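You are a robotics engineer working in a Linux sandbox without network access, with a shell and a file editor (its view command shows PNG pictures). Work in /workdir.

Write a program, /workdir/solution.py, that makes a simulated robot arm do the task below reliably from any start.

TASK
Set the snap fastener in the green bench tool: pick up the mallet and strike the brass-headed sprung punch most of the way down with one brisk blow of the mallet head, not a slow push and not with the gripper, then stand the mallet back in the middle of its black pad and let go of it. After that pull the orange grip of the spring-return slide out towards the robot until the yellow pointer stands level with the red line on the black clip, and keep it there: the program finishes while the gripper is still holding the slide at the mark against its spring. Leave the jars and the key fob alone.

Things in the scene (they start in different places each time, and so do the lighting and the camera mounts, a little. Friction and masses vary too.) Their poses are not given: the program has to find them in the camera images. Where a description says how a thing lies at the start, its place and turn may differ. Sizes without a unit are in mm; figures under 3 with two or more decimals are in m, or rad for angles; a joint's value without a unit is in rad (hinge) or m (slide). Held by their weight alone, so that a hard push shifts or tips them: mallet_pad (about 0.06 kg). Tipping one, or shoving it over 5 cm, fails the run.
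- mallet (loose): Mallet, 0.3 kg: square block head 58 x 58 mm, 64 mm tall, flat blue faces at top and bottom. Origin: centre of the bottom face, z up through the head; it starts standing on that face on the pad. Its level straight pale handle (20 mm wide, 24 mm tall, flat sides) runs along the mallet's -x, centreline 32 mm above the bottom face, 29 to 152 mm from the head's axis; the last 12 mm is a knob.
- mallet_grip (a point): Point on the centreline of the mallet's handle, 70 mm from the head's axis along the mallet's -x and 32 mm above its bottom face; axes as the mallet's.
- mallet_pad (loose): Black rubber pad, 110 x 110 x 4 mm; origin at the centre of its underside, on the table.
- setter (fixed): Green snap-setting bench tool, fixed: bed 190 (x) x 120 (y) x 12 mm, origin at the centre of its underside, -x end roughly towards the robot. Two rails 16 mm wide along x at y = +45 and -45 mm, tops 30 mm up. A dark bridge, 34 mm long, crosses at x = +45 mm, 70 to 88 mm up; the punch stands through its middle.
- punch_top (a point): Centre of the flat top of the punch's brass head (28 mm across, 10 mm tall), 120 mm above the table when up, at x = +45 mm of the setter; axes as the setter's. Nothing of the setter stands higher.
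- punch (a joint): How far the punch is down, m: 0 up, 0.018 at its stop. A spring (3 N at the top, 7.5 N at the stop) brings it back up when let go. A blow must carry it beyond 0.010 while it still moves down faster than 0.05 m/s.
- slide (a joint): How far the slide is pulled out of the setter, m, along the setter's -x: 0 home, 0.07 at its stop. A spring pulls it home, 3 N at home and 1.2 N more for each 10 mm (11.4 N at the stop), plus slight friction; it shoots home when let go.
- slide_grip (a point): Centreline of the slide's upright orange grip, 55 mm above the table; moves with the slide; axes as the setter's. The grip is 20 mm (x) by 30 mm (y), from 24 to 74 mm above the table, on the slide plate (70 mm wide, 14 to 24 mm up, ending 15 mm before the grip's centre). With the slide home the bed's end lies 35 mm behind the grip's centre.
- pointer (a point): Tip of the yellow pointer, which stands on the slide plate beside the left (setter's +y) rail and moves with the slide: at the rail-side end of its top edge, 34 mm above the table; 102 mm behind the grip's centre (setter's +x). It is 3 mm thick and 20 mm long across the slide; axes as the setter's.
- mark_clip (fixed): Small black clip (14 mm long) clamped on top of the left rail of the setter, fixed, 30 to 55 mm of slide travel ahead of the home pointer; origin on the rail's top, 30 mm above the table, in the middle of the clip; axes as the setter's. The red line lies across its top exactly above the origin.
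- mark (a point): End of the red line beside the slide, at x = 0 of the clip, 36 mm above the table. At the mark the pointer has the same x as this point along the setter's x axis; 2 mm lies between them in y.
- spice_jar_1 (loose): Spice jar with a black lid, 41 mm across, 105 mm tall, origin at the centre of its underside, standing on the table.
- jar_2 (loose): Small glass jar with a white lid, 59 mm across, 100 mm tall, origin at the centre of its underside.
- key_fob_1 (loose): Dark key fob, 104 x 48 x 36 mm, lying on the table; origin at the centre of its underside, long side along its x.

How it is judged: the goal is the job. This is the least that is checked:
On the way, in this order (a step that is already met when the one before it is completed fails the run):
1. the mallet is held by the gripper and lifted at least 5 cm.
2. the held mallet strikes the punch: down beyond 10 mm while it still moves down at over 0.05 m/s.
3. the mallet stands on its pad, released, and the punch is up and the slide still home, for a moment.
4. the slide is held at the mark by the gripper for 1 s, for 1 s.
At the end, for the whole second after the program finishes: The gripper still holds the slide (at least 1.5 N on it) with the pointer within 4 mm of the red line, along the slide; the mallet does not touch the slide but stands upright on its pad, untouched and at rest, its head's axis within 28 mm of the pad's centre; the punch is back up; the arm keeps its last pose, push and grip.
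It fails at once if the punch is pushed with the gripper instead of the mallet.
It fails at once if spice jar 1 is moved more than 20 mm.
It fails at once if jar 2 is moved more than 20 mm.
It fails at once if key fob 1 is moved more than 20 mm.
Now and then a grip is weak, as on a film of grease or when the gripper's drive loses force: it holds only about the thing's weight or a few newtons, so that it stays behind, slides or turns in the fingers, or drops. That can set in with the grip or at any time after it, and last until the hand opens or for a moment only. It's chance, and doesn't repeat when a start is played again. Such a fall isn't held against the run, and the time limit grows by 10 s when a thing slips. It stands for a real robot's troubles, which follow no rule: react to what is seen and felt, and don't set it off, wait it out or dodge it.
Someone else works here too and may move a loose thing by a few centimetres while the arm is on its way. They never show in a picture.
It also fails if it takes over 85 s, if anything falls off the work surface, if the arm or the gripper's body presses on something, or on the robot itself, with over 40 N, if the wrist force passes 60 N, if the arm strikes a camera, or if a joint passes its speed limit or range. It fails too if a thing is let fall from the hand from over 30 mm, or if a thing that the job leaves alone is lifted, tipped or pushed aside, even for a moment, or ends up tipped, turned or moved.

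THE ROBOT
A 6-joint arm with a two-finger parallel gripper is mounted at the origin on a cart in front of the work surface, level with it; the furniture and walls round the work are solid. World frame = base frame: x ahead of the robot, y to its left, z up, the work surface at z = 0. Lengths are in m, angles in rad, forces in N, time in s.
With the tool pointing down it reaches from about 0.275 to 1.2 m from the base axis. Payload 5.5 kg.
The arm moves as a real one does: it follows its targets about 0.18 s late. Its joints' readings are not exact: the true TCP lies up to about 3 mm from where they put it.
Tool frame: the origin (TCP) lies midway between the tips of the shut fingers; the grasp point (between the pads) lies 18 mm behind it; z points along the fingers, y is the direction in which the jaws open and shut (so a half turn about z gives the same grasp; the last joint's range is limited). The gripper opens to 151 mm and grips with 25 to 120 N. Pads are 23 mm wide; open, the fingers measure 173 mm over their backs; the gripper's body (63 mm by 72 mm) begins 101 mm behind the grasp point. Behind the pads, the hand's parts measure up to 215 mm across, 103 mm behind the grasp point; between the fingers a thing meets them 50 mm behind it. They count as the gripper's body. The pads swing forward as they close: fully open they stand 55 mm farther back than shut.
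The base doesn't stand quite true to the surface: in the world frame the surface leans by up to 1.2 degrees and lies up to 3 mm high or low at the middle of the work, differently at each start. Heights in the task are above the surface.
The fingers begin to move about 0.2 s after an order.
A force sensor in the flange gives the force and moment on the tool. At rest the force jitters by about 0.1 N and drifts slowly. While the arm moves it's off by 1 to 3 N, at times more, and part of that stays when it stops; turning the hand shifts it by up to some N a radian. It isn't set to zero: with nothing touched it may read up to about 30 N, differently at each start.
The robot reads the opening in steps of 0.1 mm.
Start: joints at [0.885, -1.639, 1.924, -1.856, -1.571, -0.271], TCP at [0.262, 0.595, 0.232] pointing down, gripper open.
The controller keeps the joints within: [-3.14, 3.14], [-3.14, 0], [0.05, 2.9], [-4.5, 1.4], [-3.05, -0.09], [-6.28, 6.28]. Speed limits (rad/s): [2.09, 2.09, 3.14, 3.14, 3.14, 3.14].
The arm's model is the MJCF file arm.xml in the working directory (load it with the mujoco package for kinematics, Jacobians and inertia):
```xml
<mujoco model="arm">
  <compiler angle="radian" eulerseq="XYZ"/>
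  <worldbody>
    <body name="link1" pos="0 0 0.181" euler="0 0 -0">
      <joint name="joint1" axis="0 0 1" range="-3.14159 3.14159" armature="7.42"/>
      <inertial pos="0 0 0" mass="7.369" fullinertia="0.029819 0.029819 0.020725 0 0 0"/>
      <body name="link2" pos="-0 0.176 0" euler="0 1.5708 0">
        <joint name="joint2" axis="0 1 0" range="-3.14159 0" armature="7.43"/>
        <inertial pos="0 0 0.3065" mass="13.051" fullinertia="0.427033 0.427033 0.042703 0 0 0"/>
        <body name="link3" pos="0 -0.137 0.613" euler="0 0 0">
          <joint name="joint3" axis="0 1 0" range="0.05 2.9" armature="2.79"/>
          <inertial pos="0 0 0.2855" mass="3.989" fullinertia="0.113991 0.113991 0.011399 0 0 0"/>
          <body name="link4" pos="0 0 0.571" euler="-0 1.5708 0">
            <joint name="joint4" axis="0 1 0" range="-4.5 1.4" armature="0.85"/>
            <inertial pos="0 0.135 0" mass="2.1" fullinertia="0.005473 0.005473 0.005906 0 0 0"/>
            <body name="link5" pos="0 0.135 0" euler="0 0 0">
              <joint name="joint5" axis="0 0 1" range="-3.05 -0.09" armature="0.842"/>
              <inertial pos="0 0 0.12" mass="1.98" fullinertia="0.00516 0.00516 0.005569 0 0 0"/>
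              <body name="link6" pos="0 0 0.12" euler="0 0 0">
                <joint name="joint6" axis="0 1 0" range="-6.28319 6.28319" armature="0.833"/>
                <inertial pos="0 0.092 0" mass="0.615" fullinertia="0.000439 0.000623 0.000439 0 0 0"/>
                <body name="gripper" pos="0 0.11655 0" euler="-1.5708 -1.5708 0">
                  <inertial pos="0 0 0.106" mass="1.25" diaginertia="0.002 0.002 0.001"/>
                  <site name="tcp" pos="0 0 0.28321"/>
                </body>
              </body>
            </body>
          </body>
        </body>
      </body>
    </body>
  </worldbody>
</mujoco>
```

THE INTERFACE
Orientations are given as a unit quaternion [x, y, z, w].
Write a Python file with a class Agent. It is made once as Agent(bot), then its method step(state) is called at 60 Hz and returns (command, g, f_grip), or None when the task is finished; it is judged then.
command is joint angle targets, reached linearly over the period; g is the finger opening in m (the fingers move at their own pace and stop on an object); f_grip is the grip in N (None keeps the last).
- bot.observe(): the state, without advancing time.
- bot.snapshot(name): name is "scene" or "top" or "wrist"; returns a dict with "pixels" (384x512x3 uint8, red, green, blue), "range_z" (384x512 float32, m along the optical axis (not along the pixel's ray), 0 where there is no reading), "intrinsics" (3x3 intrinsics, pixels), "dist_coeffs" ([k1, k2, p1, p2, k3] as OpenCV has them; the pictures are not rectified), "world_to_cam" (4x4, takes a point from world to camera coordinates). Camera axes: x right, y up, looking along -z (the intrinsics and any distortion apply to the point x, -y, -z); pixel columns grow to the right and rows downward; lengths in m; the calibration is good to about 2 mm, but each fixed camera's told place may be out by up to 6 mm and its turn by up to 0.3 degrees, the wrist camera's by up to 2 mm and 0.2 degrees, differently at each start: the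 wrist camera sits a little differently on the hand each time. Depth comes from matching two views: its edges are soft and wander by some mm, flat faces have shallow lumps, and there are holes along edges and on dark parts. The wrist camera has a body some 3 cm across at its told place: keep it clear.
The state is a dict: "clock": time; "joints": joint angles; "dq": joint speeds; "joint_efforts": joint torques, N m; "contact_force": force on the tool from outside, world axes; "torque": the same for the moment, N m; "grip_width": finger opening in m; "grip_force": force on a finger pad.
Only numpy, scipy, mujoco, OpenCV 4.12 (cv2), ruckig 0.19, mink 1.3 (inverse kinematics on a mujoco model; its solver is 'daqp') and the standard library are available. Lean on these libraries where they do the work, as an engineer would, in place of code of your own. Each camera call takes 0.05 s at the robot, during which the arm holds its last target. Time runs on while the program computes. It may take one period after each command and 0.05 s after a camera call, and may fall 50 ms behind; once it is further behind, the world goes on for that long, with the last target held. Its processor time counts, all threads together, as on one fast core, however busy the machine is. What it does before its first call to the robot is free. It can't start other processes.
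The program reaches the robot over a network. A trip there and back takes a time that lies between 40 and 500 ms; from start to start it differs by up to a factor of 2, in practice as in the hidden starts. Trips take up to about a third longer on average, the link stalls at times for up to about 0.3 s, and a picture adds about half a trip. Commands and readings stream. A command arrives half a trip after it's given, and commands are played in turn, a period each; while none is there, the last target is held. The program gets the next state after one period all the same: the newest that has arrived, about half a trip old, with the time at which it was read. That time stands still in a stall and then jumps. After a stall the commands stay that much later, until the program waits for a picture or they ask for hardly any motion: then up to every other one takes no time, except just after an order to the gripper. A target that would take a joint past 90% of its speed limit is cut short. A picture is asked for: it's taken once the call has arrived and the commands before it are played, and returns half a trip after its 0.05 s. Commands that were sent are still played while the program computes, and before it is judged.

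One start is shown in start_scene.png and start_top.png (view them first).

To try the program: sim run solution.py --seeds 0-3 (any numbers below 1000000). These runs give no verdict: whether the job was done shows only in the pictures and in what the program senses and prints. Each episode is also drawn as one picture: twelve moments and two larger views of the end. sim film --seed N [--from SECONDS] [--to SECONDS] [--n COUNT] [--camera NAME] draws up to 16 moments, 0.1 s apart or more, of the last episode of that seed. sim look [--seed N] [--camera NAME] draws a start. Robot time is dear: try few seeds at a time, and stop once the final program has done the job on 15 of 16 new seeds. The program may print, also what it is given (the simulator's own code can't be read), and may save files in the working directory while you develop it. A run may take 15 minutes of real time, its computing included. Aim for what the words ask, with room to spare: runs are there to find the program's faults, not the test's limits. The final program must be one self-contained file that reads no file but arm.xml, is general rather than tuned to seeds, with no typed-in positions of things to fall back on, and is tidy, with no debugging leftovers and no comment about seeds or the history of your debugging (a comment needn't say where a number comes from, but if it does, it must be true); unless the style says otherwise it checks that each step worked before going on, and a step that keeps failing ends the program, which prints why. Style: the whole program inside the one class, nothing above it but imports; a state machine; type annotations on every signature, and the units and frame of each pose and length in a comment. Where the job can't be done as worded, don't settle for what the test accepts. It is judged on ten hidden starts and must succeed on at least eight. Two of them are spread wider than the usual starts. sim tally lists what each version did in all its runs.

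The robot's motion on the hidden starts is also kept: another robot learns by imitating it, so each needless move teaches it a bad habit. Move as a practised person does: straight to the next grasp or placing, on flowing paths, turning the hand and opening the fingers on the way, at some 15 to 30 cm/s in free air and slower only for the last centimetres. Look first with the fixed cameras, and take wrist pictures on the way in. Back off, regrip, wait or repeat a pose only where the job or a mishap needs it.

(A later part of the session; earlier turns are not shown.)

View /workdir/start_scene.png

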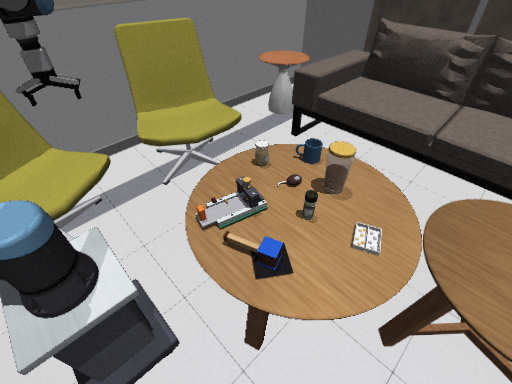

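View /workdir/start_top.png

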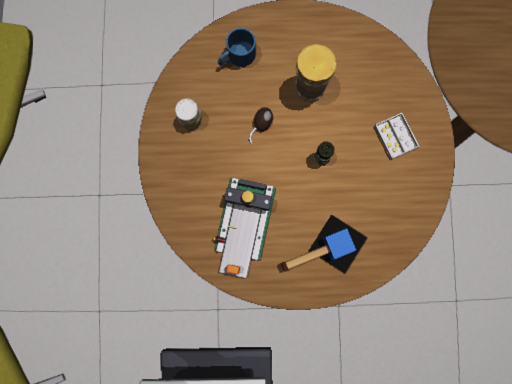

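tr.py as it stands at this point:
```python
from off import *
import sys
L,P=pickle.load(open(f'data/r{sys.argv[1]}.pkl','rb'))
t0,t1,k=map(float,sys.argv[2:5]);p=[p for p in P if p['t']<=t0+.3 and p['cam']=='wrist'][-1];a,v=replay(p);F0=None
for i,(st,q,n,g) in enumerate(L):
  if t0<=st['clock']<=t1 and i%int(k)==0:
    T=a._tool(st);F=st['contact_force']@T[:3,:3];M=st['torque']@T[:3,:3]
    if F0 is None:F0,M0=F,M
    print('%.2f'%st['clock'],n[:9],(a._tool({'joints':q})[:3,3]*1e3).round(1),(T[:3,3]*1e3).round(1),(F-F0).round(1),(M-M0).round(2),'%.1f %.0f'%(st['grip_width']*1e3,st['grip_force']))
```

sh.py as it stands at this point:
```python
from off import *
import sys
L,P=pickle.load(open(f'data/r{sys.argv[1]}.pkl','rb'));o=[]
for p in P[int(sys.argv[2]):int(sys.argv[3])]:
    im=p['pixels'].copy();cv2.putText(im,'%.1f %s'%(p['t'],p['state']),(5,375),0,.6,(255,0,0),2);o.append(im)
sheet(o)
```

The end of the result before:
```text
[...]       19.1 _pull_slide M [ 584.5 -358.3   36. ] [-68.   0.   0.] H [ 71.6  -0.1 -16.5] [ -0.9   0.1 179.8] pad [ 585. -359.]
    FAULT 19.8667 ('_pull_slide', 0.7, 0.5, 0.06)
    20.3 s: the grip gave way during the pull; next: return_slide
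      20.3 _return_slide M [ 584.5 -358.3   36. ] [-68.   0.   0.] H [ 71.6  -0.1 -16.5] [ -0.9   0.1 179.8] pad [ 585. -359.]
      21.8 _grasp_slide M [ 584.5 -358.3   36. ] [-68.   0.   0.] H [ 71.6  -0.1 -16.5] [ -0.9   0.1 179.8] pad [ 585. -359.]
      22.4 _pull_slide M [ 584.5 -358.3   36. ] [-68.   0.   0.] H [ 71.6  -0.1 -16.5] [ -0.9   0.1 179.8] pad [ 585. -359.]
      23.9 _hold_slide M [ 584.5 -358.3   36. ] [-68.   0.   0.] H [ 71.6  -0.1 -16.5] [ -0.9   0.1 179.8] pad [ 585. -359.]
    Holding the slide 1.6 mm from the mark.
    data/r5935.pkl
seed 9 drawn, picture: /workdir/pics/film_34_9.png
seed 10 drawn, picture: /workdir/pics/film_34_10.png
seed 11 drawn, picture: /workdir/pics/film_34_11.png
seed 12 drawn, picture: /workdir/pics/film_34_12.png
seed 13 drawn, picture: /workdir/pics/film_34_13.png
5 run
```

```bash
cd /workdir; mkdir -p keep; cp data/r9286.pkl keep/a9286.pkl; cp data/r8600.pkl keep/a8600.pkl; python tr.py 9286 6.6 8.2 5; echo; python tr.py 1724 7.6 8.8 5; echo; python tr.py 8600 15.1 16.8 5; echo; python tr.py 8600 20.9 22.2 4; python sh.py 9286 8 20; cp pics/a.png pics/b.png; python sh.py 8600 4 16
```

View /workdir/pics/b.png

View /workdir/pics/a.png

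```text
6.66 _grasp_ma [ 399.4 -213.8   18.1] [ 399.4 -213.8   18.1] [0. 0. 0.] [0. 0. 0.] 24.4 0
6.74 _grasp_ma [ 399.4 -213.8   18.1] [ 399.6 -213.7   18.4] [ -9.4   2.4 -17.2] [-0.96 -3.18  0.07] 16.2 90
6.83 _wind_up [ 399.4 -213.8   18.9] [ 399.7 -213.8   18.5] [ -8.5   1.8 -14.7] [-0.78 -2.85  0.05] 16.2 90
6.91 _wind_up [ 399.4 -213.8   23.8] [ 399.7 -213.9   18.4] [-2.7 -1.2 -4.2] [ 0.41 -0.92 -0.06] 16.0 92
6.99 _wind_up [ 399.4 -213.8   33.4] [ 399.6 -213.9   18.3] [ 1.1 -0.8 -0.1] [ 0.51  0.42 -0.08] 19.4 15
7.08 _wind_up [ 399.4 -213.8   37.6] [ 399.5 -213.8   19. ] [ 0.  -1.3  1.7] [ 0.51  0.04 -0.09] 19.6 9
7.39 _carry_ba [ 399.4 -213.8   38.5] [ 399.5 -213.9   35.4] [-0.1  0.4  0.1] [ 0.03  0.01 -0.03] 19.5 8
7.47 _carry_ba [ 399.4 -213.8   43.3] [ 399.5 -213.9   36.7] [-0.3  0.1  0.9] [ 0.19  0.01 -0.03] 19.4 9
7.56 _carry_ba [ 399.4 -214.    53. ] [ 399.5 -213.8   37.3] [-0.2 -0.5  0.8] [ 0.28  0.04 -0.04] 19.4 9
7.64 _carry_ba [ 399.5 -214.4   67. ] [ 399.4 -213.7   38.2] [-0.2 -0.7  1.6] [ 0.32  0.02 -0.05] 19.4 9
7.72 _carry_ba [ 399.9 -215.9   81.1] [ 399.3 -213.6   41.4] [-0.3 -0.9  1.7] [ 0.29 -0.   -0.04] 19.3 9
7.81 _carry_ba [ 401.  -221.2   82.8] [ 399.3 -213.7   48.3] [-0.5  0.2  1.7] [-0.03 -0.   -0.01] 13.6 0
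7.89 _carry_ba [ 401.3 -222.5   79.5] [ 399.4 -214.2   58.8] [-1.1  0.   1.9] [-0.02 -0.03 -0.02] 0.1 0
7.97 _carry_ba [ 401.3 -222.5   79.5] [ 400.  -215.8   70.8] [-1.6 -0.1 -1.8] [-0.   -0.12 -0.01] 0.0 0
8.06 _carry_ba [ 401.3 -222.5   79.5] [ 400.9 -218.9   77.4] [ 0.  -0.4 -1.2] [ 0.01  0.08 -0.  ] 0.0 0
8.14 _search_m [ 401.3 -222.5   79.5] [ 401.2 -220.9   79. ] [-0.4  0.4 -0.2] [-0.01  0.06 -0.02] 0.0 0

7.65 _grasp_ma [ 463.1 -403.7   18.1] [ 463.1 -403.7   18.1] [0. 0. 0.] [0. 0. 0.] 27.0 0
7.72 _grasp_ma [ 463.1 -403.7   18.1] [ 463.  -403.7   18.1] [-15.    1.7 -20.1] [-0.5  -5.03  0.05] 16.7 78
7.81 _wind_up [ 463.1 -403.7   18.5] [ 463.  -403.7   18.4] [ -9.9   1.3 -14.8] [-0.5  -3.4   0.06] 16.1 90
7.90 _wind_up [ 463.1 -403.7   22.4] [ 463.1 -403.8   18.4] [-2.9  1.5 -5. ] [-0.41 -1.17  0.05] 15.9 92
7.98 _wind_up [ 463.1 -403.7   31.1] [ 463.1 -403.8   18.2] [ 1.1  1.  -0.1] [-0.3   0.39  0.04] 19.3 20
8.07 _wind_up [ 463.1 -403.7   37.6] [ 463.1 -403.8   18.2] [ 0.9  1.  -0.3] [-0.3   0.29  0.04] 19.6 10
8.49 _carry_ba [ 463.1 -403.7   38. ] [ 463.2 -403.9   35.8] [-0.2  0.6  1.3] [-0.39 -0.    0.05] 19.3 10
8.57 _carry_ba [ 463.1 -403.7   41.9] [ 463.1 -403.8   36.8] [-0.1  1.1  1.2] [-0.38  0.02  0.03] 19.3 10
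8.66 _carry_ba [ 463.2 -403.7   50.6] [ 463.1 -403.8   37.3] [-0.4  0.9  0.9] [-0.37  0.06  0.04] 19.3 10
8.74 _carry_ba [ 463.4 -403.7   63.9] [ 463.1 -403.7   37.5] [-0.3  0.5  1.3] [-0.37  0.07  0.03] 19.3 10

15.16 _grasp_ma [ 763.7 -350.8   26.7] [ 763.7 -350.8   26.7] [0. 0. 0.] [0. 0. 0.] 53.7 0
15.25 _grasp_ma [ 763.7 -350.8   26.7] [ 763.7 -350.8   26.7] [ 0.   0.1 -0.1] [-0.    0.   -0.01] 39.1 0
15.33 _grasp_ma [ 763.7 -350.8   26.7] [ 763.7 -350.8   26.7] [-0.8  4.4 -0.7] [-1.26 -0.21  0.03] 25.7 1
15.43 _grasp_ma [ 763.7 -350.8   26.7] [ 764.3 -351.1   27.4] [-0.7 -0.4 -5.5] [0.09 0.04 0.02] 16.2 90
15.50 _wind_up [ 763.7 -350.8   27.1] [ 764.2 -351.2   27.4] [-0.9 -0.1 -5.4] [-0.03 -0.06  0.05] 16.2 91
15.58 _wind_up [ 763.7 -350.8   31. ] [ 764.2 -351.1   27.4] [-0.6  0.4 -5.6] [-0.28  0.03  0.03] 16.2 91
15.68 _wind_up [ 763.7 -350.8   39.8] [ 764.2 -351.    27.3] [-2.3  0.3 -1.5] [-0.27 -0.6   0.07] 17.7 57
15.75 _wind_up [ 763.7 -350.8   53.4] [ 763.9 -350.9   27.4] [-1.2  0.1  1.5] [-0.24 -0.17  0.07] 18.2 47
15.83 _wind_up [ 763.7 -350.5   71.9] [ 763.5 -350.6   29.5] [-0.4  0.4  2.9] [-0.13  0.3   0.05] 18.2 46
15.92 _wind_up [ 763.2 -348.4   94.3] [ 763.3 -350.5   35.3] [-0.1 -1.3  3.7] [-0.04  0.02  0.04] 15.7 95
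16.00 _wind_up [ 762.  -343.4  117. ] [ 763.3 -350.5   45.5] [-0.4 -0.6  3.3] [-0.01 -0.    0.02] 15.7 95
16.08 _wind_up [ 760.7 -337.8  132.5] [ 763.3 -350.3   60.4] [-1.2 -0.9  3.2] [ 0.02 -0.04  0.01] 15.7 95
16.51 _carry_ba [ 760.6 -337.3  133.6] [ 761.  -338.1  130.9] [ 0.2 -0.   2.4] [-0.02 -0.01  0.  ] 15.7 95
16.58 _carry_ba [ 760.6 -337.3  135.7] [ 760.7 -337.6  132.2] [-0.2 -0.6  2.6] [-0.02 -0.02  0.02] 15.7 95
16.67 _carry_ba [ 760.5 -337.4  142.5] [ 760.6 -337.3  132.8] [-0.5 -0.8  2.6] [-0.02 -0.03  0.03] 15.7 95
16.75 _carry_ba [ 759.9 -337.7  154.2] [ 760.5 -337.2  133.2] [-0.3 -0.7  2.8] [-0.02 -0.04  0.02] 15.7 95

20.90 _grasp_ma [ 680.5 -394.    18. ] [ 680.5 -394.    18. ] [0. 0. 0.] [0. 0. 0.] 45.7 0
20.97 _grasp_ma [ 680.5 -394.    18. ] [ 680.5 -394.    18. ] [ 0.2 -0.  -0. ] [-0.01 -0.01 -0.  ] 35.0 0
21.03 _grasp_ma [ 680.5 -394.    18. ] [ 680.5 -394.    18. ] [-1.4  4.6 -0.1] [-1.14 -0.41  0.03] 24.4 0
21.10 _grasp_ma [ 680.5 -394.    18. ] [ 680.9 -394.1   18.3] [ 0.1  1.1 -7.1] [-0.62  0.88  0.1 ] 16.2 92
21.18 _wind_up [ 680.5 -394.    18.4] [ 680.8 -394.1   18.4] [ 1.5  1.2 -6.2] [-0.52  0.92  0.08] 16.2 91
21.23 _wind_up [ 680.5 -394.    21.1] [ 680.8 -394.1   18.4] [ 1.5  1.2 -6.2] [-0.52  0.9   0.08] 16.2 91
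21.30 _wind_up [ 680.5 -394.    26.9] [ 680.9 -394.1   18.3] [-0.7  1.5 -2.4] [-0.56 -0.23  0.1 ] 16.1 91
21.36 _wind_up [ 680.5 -394.    35.9] [ 680.9 -394.1   18.4] [-0.8  1.6 -1.9] [-0.58 -0.26  0.09] 16.1 90
21.44 _wind_up [ 680.5 -394.    47.9] [ 680.7 -393.9   19. ] [0.1 1.9 1.6] [-0.56  0.04  0.09] 16.1 89
21.50 _wind_up [ 680.5 -393.9   63.1] [ 680.4 -393.7   20.9] [-0.1  1.1  3.6] [-0.32  0.12  0.1 ] 16.1 86
21.57 _wind_up [ 680.7 -393.    80.9] [ 680.2 -393.5   25.9] [0.2 0.9 3. ] [-0.2   0.25  0.06] 16.1 77
21.64 _wind_up [ 681.  -390.6   99.4] [ 680.2 -393.5   33.4] [1.4 0.  3.1] [-0.19  0.24  0.04] 16.0 64
21.71 _wind_up [ 681.6 -386.3  117. ] [ 680.2 -393.6   43.8] [0.2 0.5 4.4] [-0.06  0.26  0.05] 16.0 51
21.77 _wind_up [ 682.  -383.6  125.2] [ 680.3 -393.5   55.3] [ 0.4 -0.2  4.3] [0.09 0.23 0.01] 14.4 54
22.06 _search_m [ 682.  -383.5  125.5] [ 682.5 -386.1  116.8] [ 0.   0.5 -1.3] [-0.05  0.04 -0.  ] 0.0 0
22.12 _search_m [ 682.  -383.5  126.9] [ 682.4 -384.9  121.3] [-0.4  0.3 -0.4] [-0.02  0.06  0.01] 0.0 0
22.19 _search_m [ 682.  -383.5  131.1] [ 682.3 -384.2  123.5] [-0.4  0.2  0.4] [0.   0.06 0.01] 0.0 0
```

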